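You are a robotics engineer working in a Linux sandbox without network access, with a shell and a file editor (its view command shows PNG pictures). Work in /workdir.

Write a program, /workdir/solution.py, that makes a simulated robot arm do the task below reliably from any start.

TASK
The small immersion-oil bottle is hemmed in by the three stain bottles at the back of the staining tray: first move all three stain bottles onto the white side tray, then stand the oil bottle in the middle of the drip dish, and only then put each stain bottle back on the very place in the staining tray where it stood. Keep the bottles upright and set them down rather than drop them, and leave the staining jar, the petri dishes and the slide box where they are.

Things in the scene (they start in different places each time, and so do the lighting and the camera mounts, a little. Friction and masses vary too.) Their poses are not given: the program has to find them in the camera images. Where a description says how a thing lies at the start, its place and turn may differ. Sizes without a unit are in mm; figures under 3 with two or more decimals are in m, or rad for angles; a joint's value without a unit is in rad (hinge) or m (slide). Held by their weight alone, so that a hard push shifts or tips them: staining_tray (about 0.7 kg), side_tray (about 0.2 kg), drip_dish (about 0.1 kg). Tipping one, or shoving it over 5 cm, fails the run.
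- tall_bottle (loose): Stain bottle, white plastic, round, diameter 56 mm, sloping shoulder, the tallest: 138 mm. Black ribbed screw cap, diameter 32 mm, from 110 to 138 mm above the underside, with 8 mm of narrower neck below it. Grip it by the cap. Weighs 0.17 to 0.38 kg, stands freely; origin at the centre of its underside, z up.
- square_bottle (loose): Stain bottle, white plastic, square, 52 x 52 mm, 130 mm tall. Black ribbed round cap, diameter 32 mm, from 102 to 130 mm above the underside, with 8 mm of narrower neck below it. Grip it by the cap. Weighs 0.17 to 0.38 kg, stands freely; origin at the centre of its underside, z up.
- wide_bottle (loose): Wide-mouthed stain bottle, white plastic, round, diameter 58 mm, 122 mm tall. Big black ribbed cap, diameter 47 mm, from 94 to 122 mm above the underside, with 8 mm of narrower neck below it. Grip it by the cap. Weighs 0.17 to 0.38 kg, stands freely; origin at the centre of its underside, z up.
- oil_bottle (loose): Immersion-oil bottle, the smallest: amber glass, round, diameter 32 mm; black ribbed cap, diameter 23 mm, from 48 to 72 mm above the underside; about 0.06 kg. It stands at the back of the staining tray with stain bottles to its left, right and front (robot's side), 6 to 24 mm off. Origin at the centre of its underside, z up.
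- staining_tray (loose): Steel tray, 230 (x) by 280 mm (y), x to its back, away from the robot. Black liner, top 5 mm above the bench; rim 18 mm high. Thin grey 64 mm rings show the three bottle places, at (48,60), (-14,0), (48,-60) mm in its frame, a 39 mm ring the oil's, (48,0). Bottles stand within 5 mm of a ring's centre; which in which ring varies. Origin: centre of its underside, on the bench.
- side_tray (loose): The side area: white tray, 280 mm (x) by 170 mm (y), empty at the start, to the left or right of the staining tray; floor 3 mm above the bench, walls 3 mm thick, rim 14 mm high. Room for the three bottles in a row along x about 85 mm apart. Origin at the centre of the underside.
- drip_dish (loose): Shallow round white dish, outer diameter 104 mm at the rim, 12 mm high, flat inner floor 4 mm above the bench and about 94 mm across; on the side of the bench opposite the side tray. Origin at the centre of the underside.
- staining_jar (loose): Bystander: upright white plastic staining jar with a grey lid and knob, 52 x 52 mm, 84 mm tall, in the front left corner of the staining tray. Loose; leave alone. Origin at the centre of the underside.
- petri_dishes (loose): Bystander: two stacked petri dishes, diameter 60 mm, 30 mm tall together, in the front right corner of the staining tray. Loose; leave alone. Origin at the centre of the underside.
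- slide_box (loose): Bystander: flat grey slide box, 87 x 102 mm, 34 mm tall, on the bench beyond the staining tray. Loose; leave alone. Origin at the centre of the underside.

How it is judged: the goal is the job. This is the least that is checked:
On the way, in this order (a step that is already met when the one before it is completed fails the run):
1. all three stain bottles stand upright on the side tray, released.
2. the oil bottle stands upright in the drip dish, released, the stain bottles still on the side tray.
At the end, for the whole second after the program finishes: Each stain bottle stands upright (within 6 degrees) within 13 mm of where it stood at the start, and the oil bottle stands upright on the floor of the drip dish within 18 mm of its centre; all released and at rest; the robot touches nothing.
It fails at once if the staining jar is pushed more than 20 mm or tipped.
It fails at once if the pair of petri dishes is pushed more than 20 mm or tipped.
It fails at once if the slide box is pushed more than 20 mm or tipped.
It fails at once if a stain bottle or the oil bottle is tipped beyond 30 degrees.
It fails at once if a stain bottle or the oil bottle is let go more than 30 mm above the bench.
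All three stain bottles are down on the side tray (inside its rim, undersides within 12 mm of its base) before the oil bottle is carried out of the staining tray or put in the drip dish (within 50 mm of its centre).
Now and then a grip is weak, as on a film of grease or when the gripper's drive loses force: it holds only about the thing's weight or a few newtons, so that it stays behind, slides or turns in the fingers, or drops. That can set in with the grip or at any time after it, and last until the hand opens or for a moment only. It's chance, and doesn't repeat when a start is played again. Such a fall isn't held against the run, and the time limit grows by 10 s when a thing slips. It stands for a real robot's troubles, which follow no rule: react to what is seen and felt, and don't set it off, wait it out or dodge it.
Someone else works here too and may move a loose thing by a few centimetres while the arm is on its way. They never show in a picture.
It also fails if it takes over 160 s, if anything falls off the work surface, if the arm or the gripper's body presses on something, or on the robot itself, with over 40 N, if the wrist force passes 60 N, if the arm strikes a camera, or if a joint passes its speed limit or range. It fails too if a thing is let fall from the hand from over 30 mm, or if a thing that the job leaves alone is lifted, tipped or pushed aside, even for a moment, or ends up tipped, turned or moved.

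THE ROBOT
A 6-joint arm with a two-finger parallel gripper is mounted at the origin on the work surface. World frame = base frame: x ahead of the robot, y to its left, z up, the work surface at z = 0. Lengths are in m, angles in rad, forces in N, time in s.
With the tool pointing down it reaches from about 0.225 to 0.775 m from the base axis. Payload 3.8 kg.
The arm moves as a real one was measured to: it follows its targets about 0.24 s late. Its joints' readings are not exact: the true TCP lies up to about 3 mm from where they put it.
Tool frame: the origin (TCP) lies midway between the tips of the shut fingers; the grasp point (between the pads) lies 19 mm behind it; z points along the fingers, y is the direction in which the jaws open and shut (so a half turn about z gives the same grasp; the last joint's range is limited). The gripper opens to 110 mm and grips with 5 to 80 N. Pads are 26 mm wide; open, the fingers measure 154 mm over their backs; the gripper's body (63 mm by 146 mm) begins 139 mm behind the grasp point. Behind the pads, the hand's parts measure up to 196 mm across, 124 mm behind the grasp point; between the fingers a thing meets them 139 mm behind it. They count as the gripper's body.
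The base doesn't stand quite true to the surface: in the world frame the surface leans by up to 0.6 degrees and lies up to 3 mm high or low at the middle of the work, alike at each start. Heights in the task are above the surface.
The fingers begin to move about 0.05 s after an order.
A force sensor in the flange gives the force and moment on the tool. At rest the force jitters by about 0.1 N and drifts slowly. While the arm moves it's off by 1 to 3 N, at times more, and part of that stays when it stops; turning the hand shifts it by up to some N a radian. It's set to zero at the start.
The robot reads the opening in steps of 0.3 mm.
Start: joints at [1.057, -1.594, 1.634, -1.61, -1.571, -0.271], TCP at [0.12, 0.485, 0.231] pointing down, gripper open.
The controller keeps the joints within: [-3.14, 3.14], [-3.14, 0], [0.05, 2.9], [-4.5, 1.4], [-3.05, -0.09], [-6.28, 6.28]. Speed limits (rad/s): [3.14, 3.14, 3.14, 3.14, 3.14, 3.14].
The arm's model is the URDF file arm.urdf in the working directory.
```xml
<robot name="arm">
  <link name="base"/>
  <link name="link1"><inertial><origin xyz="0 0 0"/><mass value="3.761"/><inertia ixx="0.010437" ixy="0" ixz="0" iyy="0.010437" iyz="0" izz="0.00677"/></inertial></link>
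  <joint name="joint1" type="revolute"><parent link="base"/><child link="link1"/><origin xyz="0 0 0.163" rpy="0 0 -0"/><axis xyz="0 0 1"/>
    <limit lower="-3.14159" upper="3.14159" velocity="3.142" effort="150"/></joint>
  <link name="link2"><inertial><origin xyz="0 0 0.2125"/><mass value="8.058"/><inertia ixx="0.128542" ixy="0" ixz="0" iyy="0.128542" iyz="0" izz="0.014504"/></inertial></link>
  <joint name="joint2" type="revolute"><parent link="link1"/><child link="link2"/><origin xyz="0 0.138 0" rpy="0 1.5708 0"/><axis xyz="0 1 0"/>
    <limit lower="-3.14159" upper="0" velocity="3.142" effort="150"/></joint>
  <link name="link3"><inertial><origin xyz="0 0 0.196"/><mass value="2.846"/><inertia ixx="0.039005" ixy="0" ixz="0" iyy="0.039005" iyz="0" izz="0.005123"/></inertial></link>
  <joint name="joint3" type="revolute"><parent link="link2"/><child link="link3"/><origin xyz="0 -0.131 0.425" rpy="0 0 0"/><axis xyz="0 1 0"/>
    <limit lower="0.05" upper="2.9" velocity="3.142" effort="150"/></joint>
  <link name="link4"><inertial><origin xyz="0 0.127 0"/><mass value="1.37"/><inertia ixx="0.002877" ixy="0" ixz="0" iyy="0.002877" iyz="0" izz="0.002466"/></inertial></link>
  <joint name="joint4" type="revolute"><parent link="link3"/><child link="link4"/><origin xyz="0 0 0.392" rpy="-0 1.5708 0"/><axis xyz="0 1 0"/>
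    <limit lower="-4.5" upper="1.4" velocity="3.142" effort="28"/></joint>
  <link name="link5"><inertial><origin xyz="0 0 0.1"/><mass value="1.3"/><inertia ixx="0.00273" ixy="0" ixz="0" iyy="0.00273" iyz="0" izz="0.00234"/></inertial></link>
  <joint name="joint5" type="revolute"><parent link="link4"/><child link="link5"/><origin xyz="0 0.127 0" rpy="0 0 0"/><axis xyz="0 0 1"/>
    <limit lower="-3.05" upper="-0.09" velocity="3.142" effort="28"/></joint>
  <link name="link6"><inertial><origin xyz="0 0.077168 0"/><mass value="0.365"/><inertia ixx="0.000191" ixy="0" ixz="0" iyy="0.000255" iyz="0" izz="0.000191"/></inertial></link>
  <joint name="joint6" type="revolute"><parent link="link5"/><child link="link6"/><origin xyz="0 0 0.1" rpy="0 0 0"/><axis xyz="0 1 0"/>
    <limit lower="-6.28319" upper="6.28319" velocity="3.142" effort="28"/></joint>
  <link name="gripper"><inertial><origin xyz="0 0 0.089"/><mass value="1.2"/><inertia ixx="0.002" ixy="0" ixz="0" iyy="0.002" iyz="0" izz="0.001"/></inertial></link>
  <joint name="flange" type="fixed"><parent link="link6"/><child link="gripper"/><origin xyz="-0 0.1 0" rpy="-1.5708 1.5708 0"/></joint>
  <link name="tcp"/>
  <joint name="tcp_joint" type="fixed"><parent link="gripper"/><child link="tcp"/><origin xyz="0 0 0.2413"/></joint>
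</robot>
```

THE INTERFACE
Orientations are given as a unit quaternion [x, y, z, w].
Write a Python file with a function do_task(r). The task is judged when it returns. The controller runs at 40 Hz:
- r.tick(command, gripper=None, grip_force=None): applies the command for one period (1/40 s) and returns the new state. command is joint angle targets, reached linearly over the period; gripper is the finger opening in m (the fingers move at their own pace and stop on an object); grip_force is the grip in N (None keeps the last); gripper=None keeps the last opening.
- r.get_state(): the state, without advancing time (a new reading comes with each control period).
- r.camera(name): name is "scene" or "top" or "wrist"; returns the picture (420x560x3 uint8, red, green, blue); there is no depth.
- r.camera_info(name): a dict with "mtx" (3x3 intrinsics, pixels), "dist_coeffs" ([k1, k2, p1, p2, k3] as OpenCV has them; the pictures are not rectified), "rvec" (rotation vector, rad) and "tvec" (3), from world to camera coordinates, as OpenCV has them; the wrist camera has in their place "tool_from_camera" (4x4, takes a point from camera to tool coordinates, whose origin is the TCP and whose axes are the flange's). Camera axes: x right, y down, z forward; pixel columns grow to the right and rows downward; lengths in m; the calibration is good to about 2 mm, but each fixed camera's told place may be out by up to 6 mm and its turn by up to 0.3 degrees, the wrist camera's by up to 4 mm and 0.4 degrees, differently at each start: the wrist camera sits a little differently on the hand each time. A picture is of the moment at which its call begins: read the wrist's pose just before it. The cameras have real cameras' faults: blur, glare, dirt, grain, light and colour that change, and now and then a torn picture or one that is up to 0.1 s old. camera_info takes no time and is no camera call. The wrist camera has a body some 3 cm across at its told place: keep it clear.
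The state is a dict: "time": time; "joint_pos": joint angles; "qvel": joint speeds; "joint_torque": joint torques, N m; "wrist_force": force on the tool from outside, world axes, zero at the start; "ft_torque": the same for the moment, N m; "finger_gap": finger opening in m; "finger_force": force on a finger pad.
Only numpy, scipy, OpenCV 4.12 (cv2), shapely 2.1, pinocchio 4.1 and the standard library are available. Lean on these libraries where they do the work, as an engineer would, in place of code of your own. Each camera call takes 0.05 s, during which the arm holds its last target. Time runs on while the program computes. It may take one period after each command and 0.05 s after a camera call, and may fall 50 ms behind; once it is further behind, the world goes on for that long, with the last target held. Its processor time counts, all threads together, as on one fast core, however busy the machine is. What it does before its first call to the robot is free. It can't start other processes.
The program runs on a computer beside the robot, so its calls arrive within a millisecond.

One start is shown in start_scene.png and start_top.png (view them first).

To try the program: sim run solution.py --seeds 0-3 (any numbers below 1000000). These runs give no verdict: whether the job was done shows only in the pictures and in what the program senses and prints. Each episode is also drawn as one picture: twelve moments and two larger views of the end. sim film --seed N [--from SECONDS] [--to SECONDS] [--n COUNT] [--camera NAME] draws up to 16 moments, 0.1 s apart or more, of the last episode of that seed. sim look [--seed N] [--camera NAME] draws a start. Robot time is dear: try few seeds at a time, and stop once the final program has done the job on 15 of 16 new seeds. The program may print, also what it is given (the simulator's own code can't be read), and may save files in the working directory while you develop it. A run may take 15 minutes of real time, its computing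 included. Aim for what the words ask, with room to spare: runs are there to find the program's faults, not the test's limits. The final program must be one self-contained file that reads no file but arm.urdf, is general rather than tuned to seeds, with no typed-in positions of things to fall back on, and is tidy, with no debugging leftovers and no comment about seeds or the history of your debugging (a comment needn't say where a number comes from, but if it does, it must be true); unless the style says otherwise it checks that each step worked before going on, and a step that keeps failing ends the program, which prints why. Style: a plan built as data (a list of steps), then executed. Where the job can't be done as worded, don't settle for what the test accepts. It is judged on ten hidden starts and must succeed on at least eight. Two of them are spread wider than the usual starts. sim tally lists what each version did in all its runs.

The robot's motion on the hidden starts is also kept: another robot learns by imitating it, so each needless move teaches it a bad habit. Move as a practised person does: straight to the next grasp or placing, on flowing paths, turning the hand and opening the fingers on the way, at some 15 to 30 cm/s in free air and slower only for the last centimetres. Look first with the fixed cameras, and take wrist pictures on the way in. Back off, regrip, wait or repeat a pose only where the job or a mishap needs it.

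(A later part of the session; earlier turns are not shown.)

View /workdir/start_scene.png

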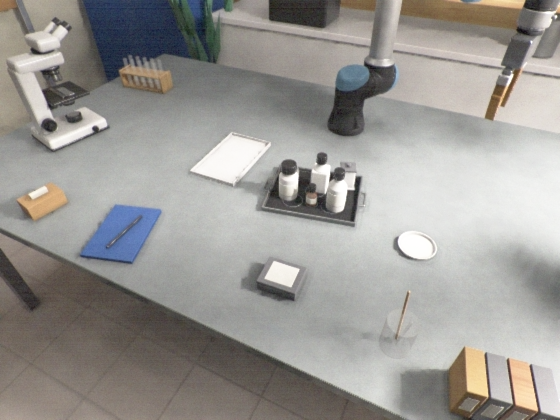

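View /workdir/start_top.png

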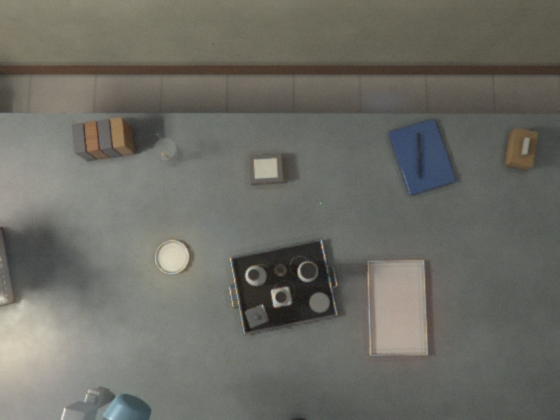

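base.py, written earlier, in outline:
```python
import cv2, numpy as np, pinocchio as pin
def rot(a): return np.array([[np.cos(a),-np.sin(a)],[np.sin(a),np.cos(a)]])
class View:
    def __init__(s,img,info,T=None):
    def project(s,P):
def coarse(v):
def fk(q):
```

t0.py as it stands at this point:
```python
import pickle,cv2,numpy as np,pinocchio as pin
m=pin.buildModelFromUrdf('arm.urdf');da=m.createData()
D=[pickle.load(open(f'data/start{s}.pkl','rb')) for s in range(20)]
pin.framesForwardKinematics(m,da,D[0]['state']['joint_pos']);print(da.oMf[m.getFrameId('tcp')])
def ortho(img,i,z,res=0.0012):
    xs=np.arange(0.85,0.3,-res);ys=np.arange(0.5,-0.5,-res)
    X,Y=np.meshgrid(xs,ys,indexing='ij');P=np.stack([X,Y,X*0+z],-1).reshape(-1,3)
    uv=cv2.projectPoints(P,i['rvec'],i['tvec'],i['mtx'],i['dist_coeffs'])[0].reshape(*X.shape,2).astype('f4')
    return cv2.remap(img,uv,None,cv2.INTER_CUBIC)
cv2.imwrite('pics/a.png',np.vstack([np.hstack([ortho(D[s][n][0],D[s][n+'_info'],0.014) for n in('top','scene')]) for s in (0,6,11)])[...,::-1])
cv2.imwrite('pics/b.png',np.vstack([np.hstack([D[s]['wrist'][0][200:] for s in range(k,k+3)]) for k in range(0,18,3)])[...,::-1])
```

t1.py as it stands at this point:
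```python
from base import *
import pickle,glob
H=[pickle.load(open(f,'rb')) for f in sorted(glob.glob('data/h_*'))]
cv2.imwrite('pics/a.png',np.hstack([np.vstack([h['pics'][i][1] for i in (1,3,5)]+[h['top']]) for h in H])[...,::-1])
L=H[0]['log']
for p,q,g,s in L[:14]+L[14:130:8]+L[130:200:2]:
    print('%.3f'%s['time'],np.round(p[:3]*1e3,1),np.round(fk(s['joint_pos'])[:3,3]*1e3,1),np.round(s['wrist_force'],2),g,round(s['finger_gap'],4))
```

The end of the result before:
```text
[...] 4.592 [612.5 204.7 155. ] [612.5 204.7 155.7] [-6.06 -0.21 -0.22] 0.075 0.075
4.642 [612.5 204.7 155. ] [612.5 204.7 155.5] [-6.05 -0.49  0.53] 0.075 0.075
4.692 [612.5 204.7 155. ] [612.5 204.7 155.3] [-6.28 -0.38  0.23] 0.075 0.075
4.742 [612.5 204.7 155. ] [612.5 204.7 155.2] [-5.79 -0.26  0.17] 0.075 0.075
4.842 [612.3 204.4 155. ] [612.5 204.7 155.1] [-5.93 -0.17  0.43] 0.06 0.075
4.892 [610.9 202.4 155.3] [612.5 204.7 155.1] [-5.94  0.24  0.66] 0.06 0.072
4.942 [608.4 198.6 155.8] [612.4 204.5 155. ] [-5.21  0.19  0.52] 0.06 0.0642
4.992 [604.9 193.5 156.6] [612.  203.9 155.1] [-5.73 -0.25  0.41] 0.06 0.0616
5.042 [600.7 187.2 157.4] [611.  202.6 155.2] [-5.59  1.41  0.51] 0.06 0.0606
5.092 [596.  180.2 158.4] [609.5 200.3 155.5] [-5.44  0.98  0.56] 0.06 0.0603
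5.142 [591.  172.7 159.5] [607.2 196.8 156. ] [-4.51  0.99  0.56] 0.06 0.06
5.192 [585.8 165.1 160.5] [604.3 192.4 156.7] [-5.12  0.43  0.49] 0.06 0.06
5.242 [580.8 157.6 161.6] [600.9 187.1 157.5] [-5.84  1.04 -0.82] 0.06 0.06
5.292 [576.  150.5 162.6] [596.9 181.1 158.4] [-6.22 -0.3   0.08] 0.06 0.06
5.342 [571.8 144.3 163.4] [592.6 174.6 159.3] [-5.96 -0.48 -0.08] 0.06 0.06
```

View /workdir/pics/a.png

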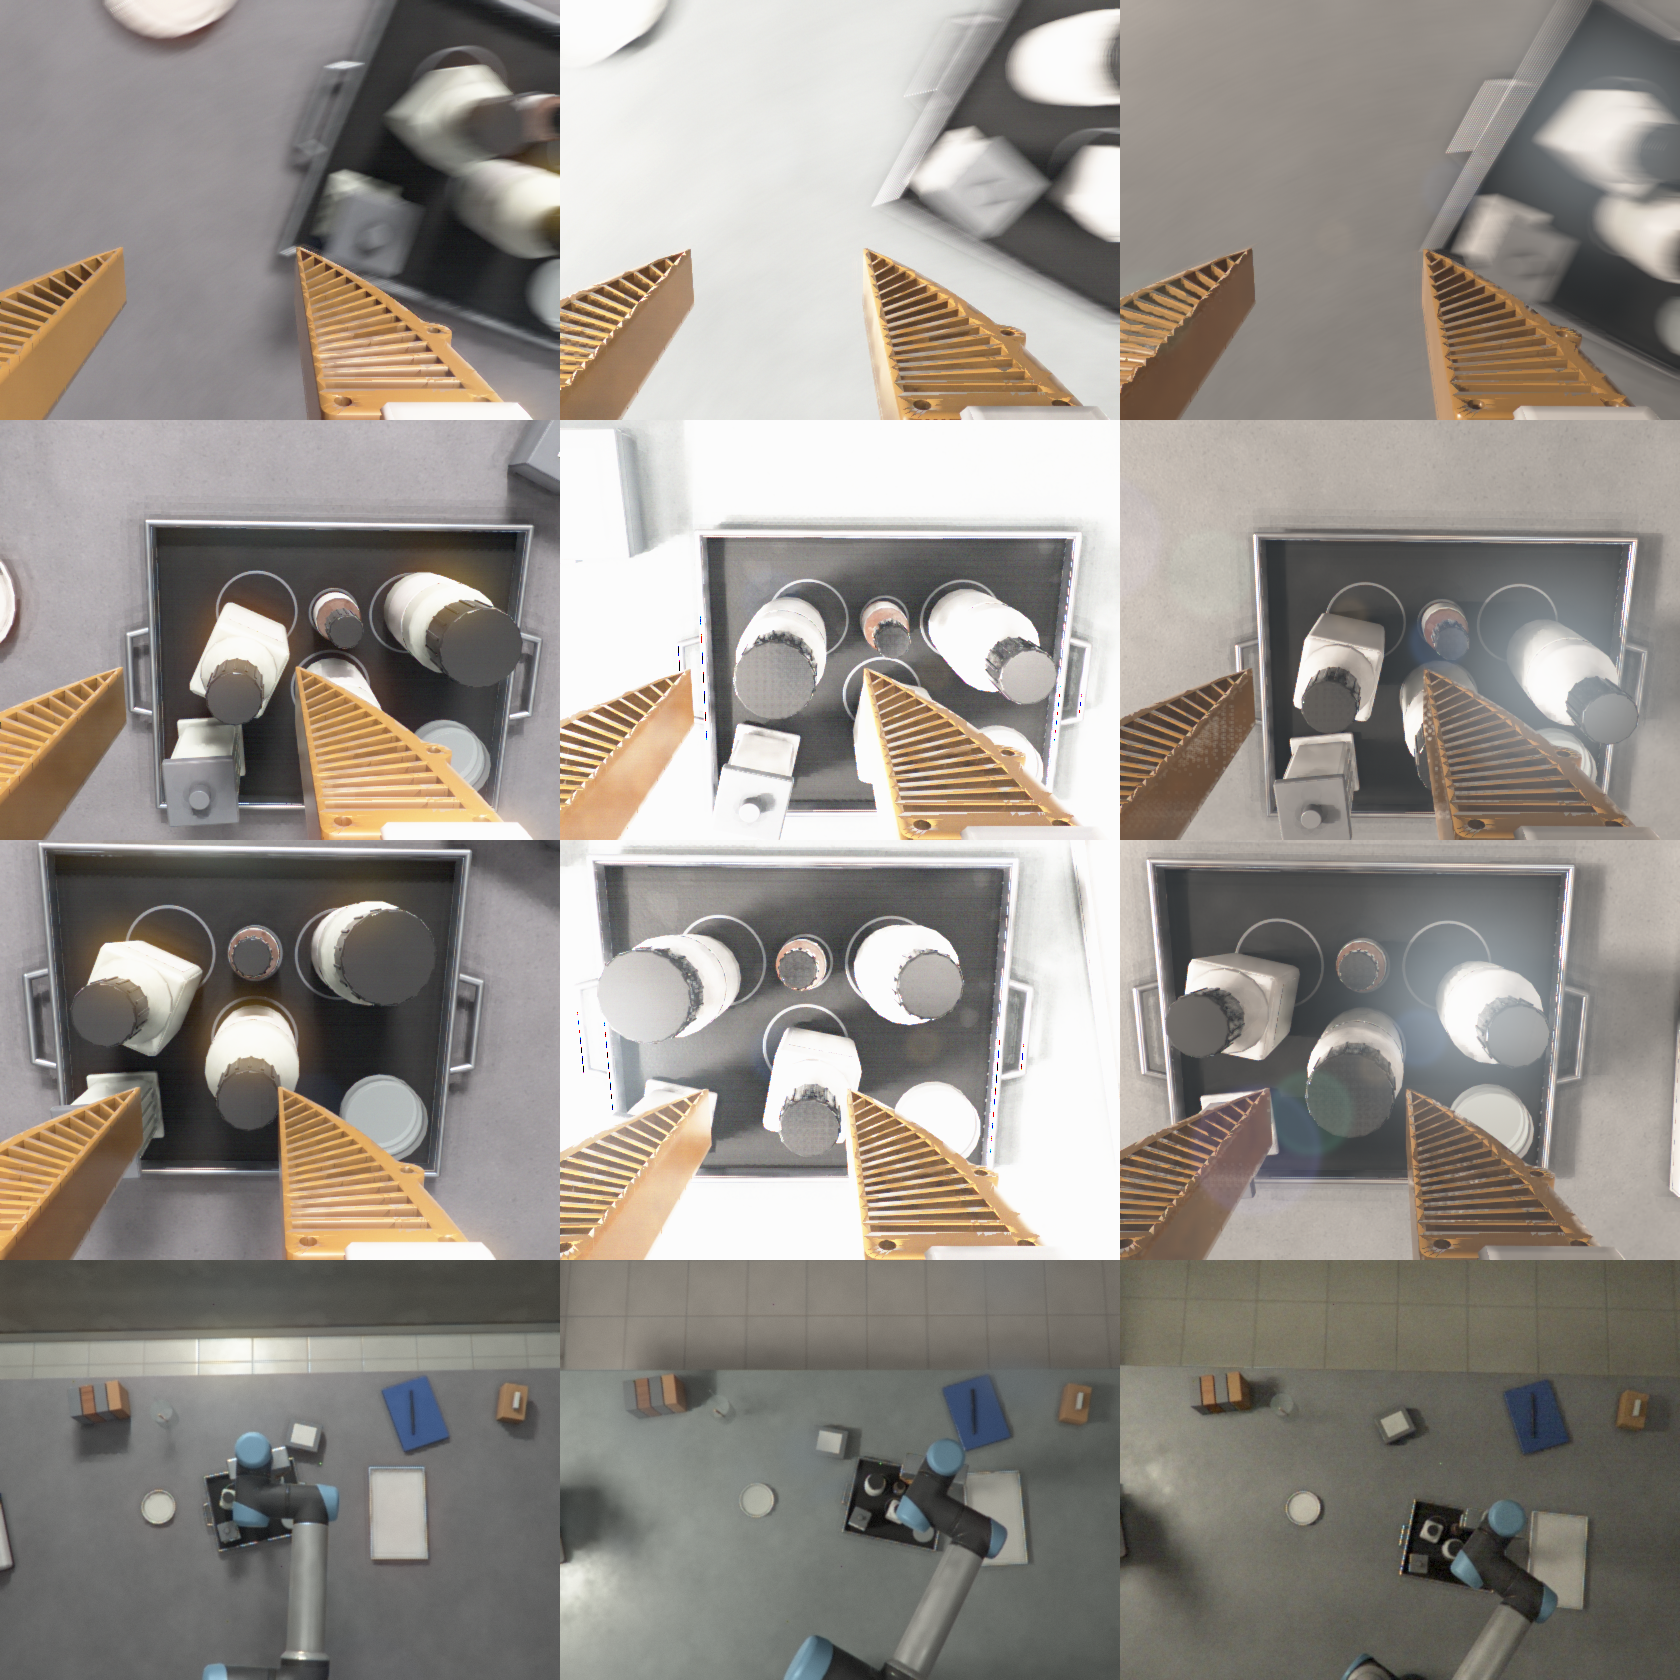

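```bash
cd /workdir; mkdir -p src; cat > src/a_vision.py <<'E'
"""Free the oil bottle, stand it in the drip dish and put the stain bottles back.

Things are found by matching the outlines of their known shapes to the edges in
a picture. The job is a list of steps (make_plan) that a Worker carries out.
Units: m, rad, N, s. A thing's pose is (x, y, yaw), the hand's (x, y, z, yaw).
"""
import itertools
from dataclasses import dataclass, field

import cv2
import numpy as np
import pinocchio as pin
import shapely
from scipy.ndimage import gaussian_filter1d, maximum_filter1d

cv2.setNumThreads(1)


class Failure(Exception):
    """The job cannot go on."""


class Mishap(Exception):
    """An attempt at a step went wrong, but may be made again."""


# ------------------------------------------------------------------ geometry

def rot(angle):
    c, s = np.cos(angle), np.sin(angle)
    return np.array([[c, -s], [s, c]])


def distance(a, b):
    """Distance on the bench."""
    return float(np.hypot(a[0] - b[0], a[1] - b[1]))


def compose(frame, pose):
    """The world pose of a pose given in a frame."""
    return np.r_[frame[:2] + rot(frame[2]) @ pose[:2], frame[2] + pose[2]]


def relative(frame, pose):
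    """A world pose as seen from a frame."""
    return np.r_[rot(-frame[2]) @ (pose[:2] - frame[:2]), pose[2] - frame[2]]


def put(points, pose):
    """The world coordinates of a thing's 3D points."""
    return np.c_[points[:, :2] @ rot(pose[2]).T + pose[:2], points[:, 2]]


def circle(radius, z):
    a = np.linspace(0, 2 * np.pi, 32, endpoint=False)
    return np.c_[radius * np.cos(a), radius * np.sin(a), np.full(a.size, z)]


def rectangle(half_x, half_y, z):
    return np.array([[half_x, half_y, z], [-half_x, half_y, z],
                     [-half_x, -half_y, z], [half_x, -half_y, z]])


def span(reach, step):
    n = int(round(reach / step))
    return np.arange(-n, n + 1) * step


def grid(reach, step, heights=(0.0,)):
    """3D shifts that cover a disc, at each of the heights."""
    side = span(reach, step)
    shifts = np.stack(np.meshgrid(side, side, heights), -1).reshape(-1, 3)
    return shifts[np.hypot(shifts[:, 0], shifts[:, 1]) <= reach + step / 2]


# -------------------------------------------------------------------- things

@dataclass(eq=False)
class Flat:
    """A tray or a dish, known by the top edge of its rim."""
    name: str
    rim: np.ndarray
    floor: float
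    shade: int                      # +1: lighter within the edge; -1: darker
    has_yaw: bool = True
    pose: np.ndarray = None

    def edges(self, view, pose):
        points, inward = view.silhouette(put(self.rim, pose), 72)
        return points, inward * self.shade / len(points)


@dataclass(eq=False)
class Bottle:
    """A bottle, known by its dark cap and the outline of its lighter body."""
    name: str
    body: np.ndarray
    cap_width: float
    cap_bottom: float
    height: float
    has_yaw: bool = False
    pose: np.ndarray = None
    support: Flat = None            # None: the bare bench

    @property
    def floor(self):
        return self.support.floor if self.support else 0.0

    @property
    def radius(self):
        return np.hypot(self.body[:, 0], self.body[:, 1]).max()

    @property
    def cap(self):
        radius = self.cap_width / 2
        return np.r_[circle(radius, self.cap_bottom), circle(radius, self.height)]

    def edges(self, view, pose):
        cap, body = (put(part, pose) + [0, 0, self.floor] for part in (self.cap, self.body))
        cap_points, cap_inward = view.silhouette(cap, 48)
        body_points, body_inward = view.silhouette(body, 56)
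        on_black = self.support is not None and self.support.shade < 0
        weights = np.r_[np.where(view.covers(body, cap_points), -1.0, 0.0 if on_black else -1.0),
                        np.where(view.covers(cap, body_points), 0.0, 1.0 if on_black else 0.0)]
        vectors = np.r_[cap_inward, body_inward] * weights[:, None] / np.abs(weights).sum()
        return np.r_[cap_points, body_points][weights != 0], vectors[weights != 0]


def stain_bottles():
    square = np.r_[rectangle(0.026, 0.026, 0), rectangle(0.026, 0.026, 0.083), circle(0.013, 0.094)]
    tall = np.r_[circle(0.028, 0), circle(0.028, 0.085), circle(0.013, 0.102)]
    wide = np.r_[circle(0.029, 0), circle(0.029, 0.078), circle(0.020, 0.086)]
    return [Bottle("tall bottle", tall, 0.032, 0.110, 0.138),
            Bottle("square bottle", square, 0.032, 0.102, 0.130, has_yaw=True),
            Bottle("wide bottle", wide, 0.047, 0.094, 0.122)]


def oil_bottle():
    body = np.r_[circle(0.016, 0), circle(0.016, 0.038), circle(0.009, 0.046)]
    return Bottle("oil bottle", body, 0.023, 0.048, 0.072)


# The rings marked on the staining tray, in its frame.
STAIN_RINGS = np.array([[0.048, 0.060, 0], [-0.014, 0, 0], [0.048, -0.060, 0]])
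OIL_RING = np.array([0.048, 0, 0])


# -------------------------------------------------------------------- vision

class View:
    """A rectified one-channel picture and the camera pose it was taken from."""

    def __init__(self, picture, intrinsics, camera_pose):
        self.picture = picture
        self.eye = camera_pose[:3, 3]
        self.focal = intrinsics[0, 0]
        self.matrix = intrinsics @ camera_pose[:3, :3].T
        self.hidden = np.zeros(picture.shape, np.uint8)
        self._gradients = {}

    def project(self, points):
        h = (points - self.eye) @ self.matrix.T
        return (h[:, :2] / h[:, 2:]).astype(np.float32)

    def hide(self, solid):
        """Disregard the part of the picture that a convex solid takes up."""
        hull = cv2.convexHull(self.project(solid)).astype(np.int32)
        cv2.fillConvexPoly(self.hidden, hull, 1)
        cv2.polylines(self.hidden, [hull], True, 1, 9)

    def shows(self, points):
        pixels = self.project(points)[None]
        return cv2.remap(self.hidden, pixels, None, cv2.INTER_NEAREST, borderValue=1)[0] == 0

    def covers(self, solid, points):
        hull = shapely.Polygon(cv2.convexHull(self.project(solid))[:, 0])
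        return shapely.contains_xy(hull, self.project(points).astype(float))

    def silhouette(self, solid, count):
        """3D points along a convex solid's outline, and its inward normals in the picture."""
        pixels = self.project(solid)
        loop = cv2.convexHull(pixels, returnPoints=False)[:, 0]
        loop = np.r_[loop, loop[0]]
        sides = np.diff(pixels[loop], axis=0)
        lengths = np.linalg.norm(sides, axis=1)
        ends = np.r_[0, np.cumsum(lengths)]
        at = (np.arange(count) + 0.5) / count * ends[-1]
        points = np.stack([np.interp(at, ends, axis) for axis in solid[loop].T], -1)
        side = np.searchsorted(ends, at) - 1
        return points, sides[side][:, ::-1] * [-1, 1] / lengths[side, None]

    def gradient(self, blur):
        """Edge vectors, scaled so that any clear edge peaks near 1."""
        blur = float(np.clip(round(2 * blur) / 2, 1.0, 5.0))
        if blur not in self._gradients:
            smooth = cv2.GaussianBlur(self.picture, (0, 0), blur - 0.4)
            gx, gy = (cv2.Sobel(smooth, -1, i, 1 - i, scale=0.31 * blur) for i in (1, 0))
            window = np.ones((2 * int(1.5 * blur + 0.5) + 1,) * 2, np.uint8)
            scale = (self.hidden == 0) / (cv2.dilate(cv2.magnitude(gx, gy), window) + 0.12)
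            self._gradients[blur] = cv2.merge([gx * scale, gy * scale])
        return self._gradients[blur]

    def match(self, edges, shifts, step):
        """How well (-1 to 1) the picture bears out the edges under each 3D shift."""
        points, vectors = edges
        h = ((points - self.eye) @ self.matrix.T).astype(np.float32)
        dh = (shifts @ self.matrix.T).astype(np.float32)
        u, v, w = (dh[:, i, None] + h[:, i] for i in range(3))
        gradient = self.gradient(0.75 * step * self.focal / h[:, 2].mean())
        found = cv2.remap(gradient, u / w, v / w, cv2.INTER_LINEAR)
        return found.reshape(len(shifts), -1) @ vectors.astype(np.float32).ravel()


def search(thing, views, guess, reach, step, turns):
    """The best (score, pose) of a thing on a grid round the guess."""
    shifts = grid(reach, step)
    best = (-np.inf, guess)
    for turn in turns if thing.has_yaw else [0.0]:
        pose = guess + [0, 0, turn]
        scores = np.mean([v.match(thing.edges(v, pose), shifts, step) for v in views], axis=0)
        if scores.max() > best[0]:
            best = (float(scores.max()), pose + shifts[scores.argmax()])
    return best


def locate(thing, view, guess, reach, turn=0.0):
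    """Coarse-to-fine search within reach and turn of the guess: (score, pose)."""
    turn_step = 0.04 if isinstance(thing, Flat) else 0.16
    _, pose = search(thing, [view], guess, reach, 0.003, span(turn, turn_step))
    fine_turns = span(min(turn, turn_step / 2), turn_step / 4)
    return search(thing, [view], pose, 0.004, 0.0005, fine_turns)


def finger(side, gap):
    """The wedge of one finger (side: +1 or -1), in tool coordinates."""
    return np.array([[x, side * (gap / 2 + thickness), -back] for x in (-0.013, 0.013)
                     for back, thickness in ((0, 0), (0, 0.001), (0.12, 0), (0.12, 0.043))])


def brightness(rgb):
    return cv2.log(cv2.cvtColor(rgb, cv2.COLOR_RGB2GRAY).astype(np.float32) + 25)


def orangeness(rgb):
    rgb = rgb.astype(np.float32) + 15
    return cv2.log(rgb[..., 0] / rgb[..., 2])
E
cat > tv.py <<'E'
import sys;sys.path.insert(0,'src')
from a_vision import *
import pickle,glob,time
from base import fk
def mk(img,info,T=None,ch=brightness):
    u=cv2.undistort(img,info['mtx'],info['dist_coeffs'])
    if T is None:
        T=np.eye(4);T[:3,:3]=cv2.Rodrigues(info['rvec'])[0];T[:3,3]=info['tvec'];T=np.linalg.inv(T)
    v=View(ch(u),info['mtx'],T);v.rgb=u;return v
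def draw(v,ptsl,k=2,col=(255,0,0)):
    im=cv2.resize(v.rgb,None,fx=k,fy=k,interpolation=cv2.INTER_CUBIC)
    for p in ptsl:
        for u in v.project(p): cv2.circle(im,tuple(np.round((u+.5)*k-.5).astype(int).tolist()),1,col,-1)
    return im
D=[pickle.load(open(f'data/start{s}.pkl','rb')) for s in range(20)]
np.set_printoptions(precision=3,suppress=True,linewidth=200)
E
cat > t2.py <<'E'
from tv import *
ims=[];S=[]
for d in D:
    v=mk(d['wrist'][0],d['wrist_info'],d['wrist_info']['tool_from_camera'],orangeness)
    P,N=map(np.concatenate,zip(*[v.silhouette(finger(s,.1105),300) for s in(1,-1)]))
    k=v.shows(P)&(P[:,2]>-.05);P=P[k];N=N[k]/k.sum()
    g=grid(.008,.001,span(.005,.001));s=g[v.match((P,N),g,.001).argmax()]
    g=s+grid(.001,.0002,span(.002,.0004));m=v.match((P,N),g,.0005);s=g[m.argmax()];print(s*1e3,m.max(),k.sum());S.append(s)
    ims.append(draw(v,[P+s])[400:])
print(np.mean(S,0)*1e3,np.std(S,0)*1e3)
cv2.imwrite('pics/b.png',np.vstack(ims[:2])[...,::-1])
ims=[]
for i,d in enumerate(D):
    t=time.time()
    V=[mk(np.median(d[n],0).astype('u1'),d[n+'_info']) for n in('top','scene')]
    T=[Flat('st',rectangle(.112,.137,.018),.005,-1),Flat('side',rectangle(.14,.085,.014),.003,1),Flat('dish',circle(.052,.012),.004,1,False)]
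    out=''
    for th in T:
        s,p=search(th,V,np.array([.5,0,0]),.6,.012,span(.7,.1))
        a=[locate(th,v,p,.025,.08) for v in V];th.pose=a[0][1]
        out+=f'{th.name} {s:.2f} {a[0][0]:.2f} {a[1][0]:.2f} {th.pose} {((a[1][1]-th.pose)*1e3).round()} '
    print(i,out,round(time.time()-t,2))
    B=stain_bottles();o=oil_bottle()
    for b in B+[o]:b.support=T[0]
    F=[[locate(b,V[0],compose(T[0].pose,r),.036,.8) for r in STAIN_RINGS] for b in B]
    pr=sorted(((sum(F[i][j][0] for i,j in enumerate(p)),p) for p in itertools.permutations(range(3))),reverse=True)
    for b,f,j in zip(B,F,pr[0][1]):b.pose=f[j][1]
    so,o.pose=locate(o,V[0],compose(T[0].pose,OIL_RING),.015)
    print('    ',round(pr[0][0]-pr[1][0],2),[(round(f[j][0],2),((relative(T[0].pose,b.pose)-STAIN_RINGS[j])[:2]*1e3).round().tolist()) for b,f,j in zip(B,F,pr[0][1])],round(so,2),(relative(T[0].pose,o.pose)-OIL_RING)*1e3,round(time.time()-t,2))
    im=draw(V[0],[x.edges(V[0],x.pose)[0][::2] for x in T+B+[o]],3);c=(V[0].project(np.r_[T[0].pose[:2],0.03][None])[0]*3).astype(int)
    ims.append(im[c[1]-150:c[1]+150,c[0]-170:c[0]+170])
cv2.imwrite('pics/a.png',np.vstack([np.hstack(ims[i:i+5]) for i in range(0,20,5)])[...,::-1])
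E
OMP_NUM_THREADS=1 python3 t2.py
```

View /workdir/pics/a.png

View /workdir/pics/b.png

```text
[ 2.6 -1.  -2.4] 0.49253172 188
[ 2.2  2.6 -0.8] 0.4667638 188
[ 2.6 -0.8  0.6] 0.45639613 188
[ 0.  0. -3.] 0.5003917 188
[-0.4  0.   2.2] 0.49902466 188
[-2.6 -1.   1.4] 0.5321801 188
[ 0.6 -1.2 -3.8] 0.48066905 188
[ 0.8  0.8 -1.8] 0.47460887 188
[ 1.  1. -1.] 0.432455 188
[-0.2 -1.8 -1. ] 0.4573369 188
[2.6 2.8 1.8] 0.48230198 188
[ 3.4 -1.6  1.6] 0.51050377 188
[-0.8  0.4 -3.2] 0.5146264 188
[ 0.2 -2.2 -2. ] 0.50726736 188
[ 1.8 -0.8 -1. ] 0.46134508 188
[ 0.2  3.8 -3. ] 0.50419354 188
[ 2.4  0.4 -2.2] 0.46164018 188
[-2.2  0.4 -3. ] 0.5079112 188
[ 2.  -0.6 -2.6] 0.42023036 188
[0.6 2.2 0. ] 0.49155927 188
[ 0.84  0.17 -1.16] [1.588 1.599 1.816]
0 st 0.44 0.68 0.43 [ 0.581 -0.124 -0.22 ] [-13.  -3.   0.] side 0.55 0.56 0.40 [ 0.536 -0.419  0.03 ] [-11.  -2. -10.] dish 0.36 0.45 0.49 [0.595 0.297 0.   ] [-17.  -2.   0.]  0.32
     0.19 [(0.53, [-3.0, -3.0]), (0.64, [-14.0, -7.0]), (0.53, [-10.0, 14.0])] 0.42 [-0.706  0.867  0.   ] 0.36
1 st 0.44 0.67 0.40 [0.578 0.135 0.2  ] [ 10. -11.   0.] side 0.56 0.65 0.60 [ 0.545 -0.296 -0.02 ] [18. -5.  0.] dish 0.52 0.61 0.68 [0.577 0.435 0.   ] [ 10. -12.   0.]  0.33
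     0.22 [(0.62, [-3.0, -2.0]), (0.59, [-25.0, 9.0]), (0.56, [4.0, -8.0])] 0.41 [ 0.881 -0.689  0.   ] 0.36
2 st 0.40 0.66 0.37 [ 0.46  -0.117 -0.18 ] [-5.  7. 10.] side 0.53 0.58 0.52 [ 0.422 -0.433 -0.09 ] [  2.  17. -10.] dish 0.50 0.53 0.63 [0.567 0.342 0.   ] [-7.  2.  0.]  0.32
     0.16 [(0.58, [-25.0, -22.0]), (0.67, [-23.0, 13.0]), (0.41, [2.0, -1.0])] 0.19 [ 1.834 -1.699  0.   ] 0.35
3 st 0.47 0.71 0.44 [ 0.503 -0.12   0.04 ] [2. 7. 0.] side 0.38 0.44 0.50 [ 0.48   0.249 -0.07 ] [3. 5. 0.] dish 0.41 0.52 0.47 [ 0.535 -0.402  0.   ] [4. 9. 0.]  0.33
     0.21 [(0.6, [-21.0, -13.0]), (0.65, [-21.0, -9.0]), (0.42, [-1.0, -0.0])] 0.28 [-1.499  0.06   0.   ] 0.36
4 st 0.54 0.67 0.42 [ 0.623 -0.107 -0.19 ] [ 0. -2. 10.] side 0.33 0.41 0.36 [ 0.565  0.226 -0.07 ] [-3.  1. 10.] dish 0.52 0.53 0.54 [ 0.493 -0.381  0.   ] [ 4. -3.  0.]  0.31
     0.2 [(0.63, [-16.0, 6.0]), (0.57, [-5.0, -7.0]), (0.54, [4.0, 6.0])] 0.42 [-1.379 -0.774  0.   ] 0.35
5 st 0.42 0.66 0.37 [ 0.496 -0.078 -0.1  ] [ 2. -5. 10.] side 0.56 0.55 0.58 [ 0.42   0.221 -0.1  ] [-1. -4. 10.] dish 0.64 0.60 0.64 [ 0.57  -0.343  0.   ] [ 4. -5.  0.]  0.32
     0.2 [(0.63, [7.0, 7.0]), (0.67, [-23.0, -10.0]), (0.51, [0.0, -3.0])] 0.3 [ 1.642 -1.343  0.   ] 0.36
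6 st 0.53 0.64 0.44 [ 0.475  0.043 -0.06 ] [ 5.  4. 20.] side 0.44 0.51 0.35 [ 0.451 -0.309 -0.03 ] [7. 5. 0.] dish 0.36 0.48 0.39 [0.407 0.388 0.   ] [5. 3. 0.]  0.42
     0.22 [(0.67, [-4.0, 3.0]), (0.7, [-2.0, -13.0]), (0.47, [-3.0, -2.0])] 0.3 [14.774 -4.122  0.   ] 0.46
7 st 0.48 0.69 0.46 [ 0.557  0.049 -0.12 ] [-5.  4.  0.] side 0.35 0.46 0.41 [0.504 0.356 0.07 ] [ -4.   5. -10.] dish 0.52 0.54 0.56 [ 0.491 -0.329  0.   ] [-5.  6.  0.]  0.41
     0.17 [(0.57, [-2.0, 18.0]), (0.67, [-23.0, 3.0]), (0.52, [3.0, -11.0])] 0.39 [-0.317 -1.549  0.   ] 0.44
8 st 0.55 0.68 0.46 [0.48  0.045 0.13 ] [  6.   3. -10.] side 0.26 0.40 0.38 [ 0.48   0.323 -0.03 ] [8. 1. 0.] dish 0.55 0.59 0.57 [ 0.456 -0.351  0.   ] [9. 6. 0.]  0.41
     0.17 [(0.57, [-39.0, -11.0]), (0.67, [2.0, -4.0]), (0.47, [-28.0, 5.0])] 0.34 [-2.178 -1.228  0.   ] 0.45
9 st 0.56 0.67 0.52 [0.498 0.001 0.12 ] [-10.   2.  10.] side 0.59 0.57 0.54 [ 0.395 -0.326  0.08 ] [-1.  8.  0.] dish 0.55 0.56 0.64 [0.468 0.281 0.   ] [-9.  1.  0.]  0.41
     0.18 [(0.69, [-10.0, -2.0]), (0.64, [-4.0, 1.0]), (0.44, [-2.0, 1.0])] 0.28 [ 0. -0.  0.] 0.45
10 st 0.47 0.67 0.45 [ 0.541 -0.001 -0.16 ] [ 3.  4. 10.] side 0.49 0.58 0.50 [ 0.462 -0.287  0.06 ] [  6.   8. -10.] dish 0.48 0.53 0.55 [0.443 0.392 0.   ] [3. 4. 0.]  0.42
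     0.2 [(0.66, [-24.0, 13.0]), (0.68, [-25.0, -0.0]), (0.41, [-11.0, -17.0])] 0.27 [17.818 -3.709  0.   ] 0.46
11 st 0.46 0.66 0.43 [ 0.421  0.119 -0.2  ] [ 5. -4.  0.] side 0.31 0.37 0.51 [ 0.398  0.476 -0.07 ] [ 5. -4.  0.] dish 0.53 0.55 0.60 [ 0.612 -0.322  0.   ] [ 6. -2.  0.]  0.42
     0.19 [(0.66, [0.0, -1.0]), (0.67, [-2.0, -12.0]), (0.52, [-4.0, 13.0])] 0.29 [-1.861 -0.887  0.   ] 0.46
12 st 0.39 0.61 0.32 [ 0.422  0.154 -0.14 ] [24. -5.  0.] side 0.55 0.58 0.54 [ 0.433 -0.226 -0.08 ] [12.  2.  0.] dish 0.53 0.51 0.65 [0.489 0.38  0.   ] [ 7. -5.  0.]  0.42
     0.2 [(0.69, [-28.0, -21.0]), (0.64, [-2.0, 2.0]), (0.52, [-4.0, -2.0])] 0.36 [-0.286 -1.555  0.   ] 0.45
13 st 0.50 0.72 0.51 [ 0.63   0.058 -0.11 ] [-10.  -2.  10.] side 0.44 0.37 0.56 [ 0.549  0.376 -0.1  ] [-7. -4.  0.] dish 0.59 0.56 0.64 [ 0.646 -0.228  0.   ] [-8.  1.  0.]  0.41
     0.23 [(0.6, [4.0, -14.0]), (0.6, [-5.0, 16.0]), (0.48, [-11.0, -5.0])] 0.4 [ 1.82  -2.817  0.   ] 0.44
14 st 0.49 0.70 0.47 [0.605 0.035 0.16 ] [ 3. -2.  0.] side 0.41 0.45 0.52 [0.554 0.394 0.06 ] [  3.  -3. -20.] dish 0.60 0.58 0.63 [ 0.579 -0.357  0.   ] [7. 6. 0.]  0.39
     0.19 [(0.61, [-8.0, -18.0]), (0.61, [-5.0, 11.0]), (0.43, [-25.0, -9.0])] 0.37 [-1.147 -0.828  0.   ] 0.42
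15 st 0.48 0.68 0.39 [ 0.616  0.024 -0.21 ] [ 3. -2. 10.] side 0.58 0.55 0.61 [ 0.574  0.312 -0.03 ] [ 3. -3.  0.] dish 0.62 0.56 0.64 [ 0.562 -0.228  0.   ] [5. 4. 0.]  0.39
     0.16 [(0.55, [5.0, 8.0]), (0.61, [0.0, 2.0]), (0.46, [-20.0, 1.0])] 0.4 [ 1.186 -0.77   0.   ] 0.42
16 st 0.36 0.68 0.26 [ 0.512 -0.117 -0.07 ] [11. 16. 10.] side 0.43 0.52 0.46 [0.482 0.212 0.07 ] [12. 12.  0.] dish 0.43 0.56 0.58 [ 0.389 -0.41   0.   ] [17. 23.  0.]  0.39
     0.2 [(0.68, [-32.0, -10.0]), (0.63, [-26.0, -11.0]), (0.47, [-29.0, 1.0])] 0.33 [10.684 -2.258  0.   ] 0.43
17 st 0.46 0.69 0.50 [ 0.518 -0.005 -0.06 ] [13. -8. 10.] side 0.31 0.48 0.34 [0.446 0.371 0.02 ] [13. -8.  0.] dish 0.45 0.56 0.52 [ 0.564 -0.373  0.   ] [16. -5.  0.]  0.42
     0.22 [(0.67, [-3.0, 1.0]), (0.66, [-12.0, -20.0]), (0.48, [-30.0, 7.0])] 0.35 [ 0.06  -0.998  0.   ] 0.45
18 st 0.42 0.60 0.34 [ 0.466 -0.077 -0.18 ] [  4.   4. -10.] side 0.59 0.65 0.54 [ 0.433 -0.472  0.02 ] [ 12.  12. -10.] dish 0.56 0.60 0.67 [0.443 0.407 0.   ] [8. 2. 0.]  0.39
     0.24 [(0.68, [-13.0, 8.0]), (0.66, [-11.0, -16.0]), (0.44, [-21.0, -6.0])] 0.31 [-3.935 -0.716  0.   ] 0.42
19 st 0.49 0.62 0.42 [ 0.451  0.111 -0.19 ] [-10.  -4.   0.] side 0.42 0.46 0.49 [0.413 0.408 0.01 ] [-10.  -4.   0.] dish 0.59 0.63 0.63 [ 0.491 -0.315  0.   ] [-8. -4.  0.]  0.43
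     0.19 [(0.63, [-4.0, 10.0]), (0.67, [-12.0, -4.0]), (0.5, [-20.0, -19.0])] 0.35 [-0.699 -1.662  0.   ] 0.46
```

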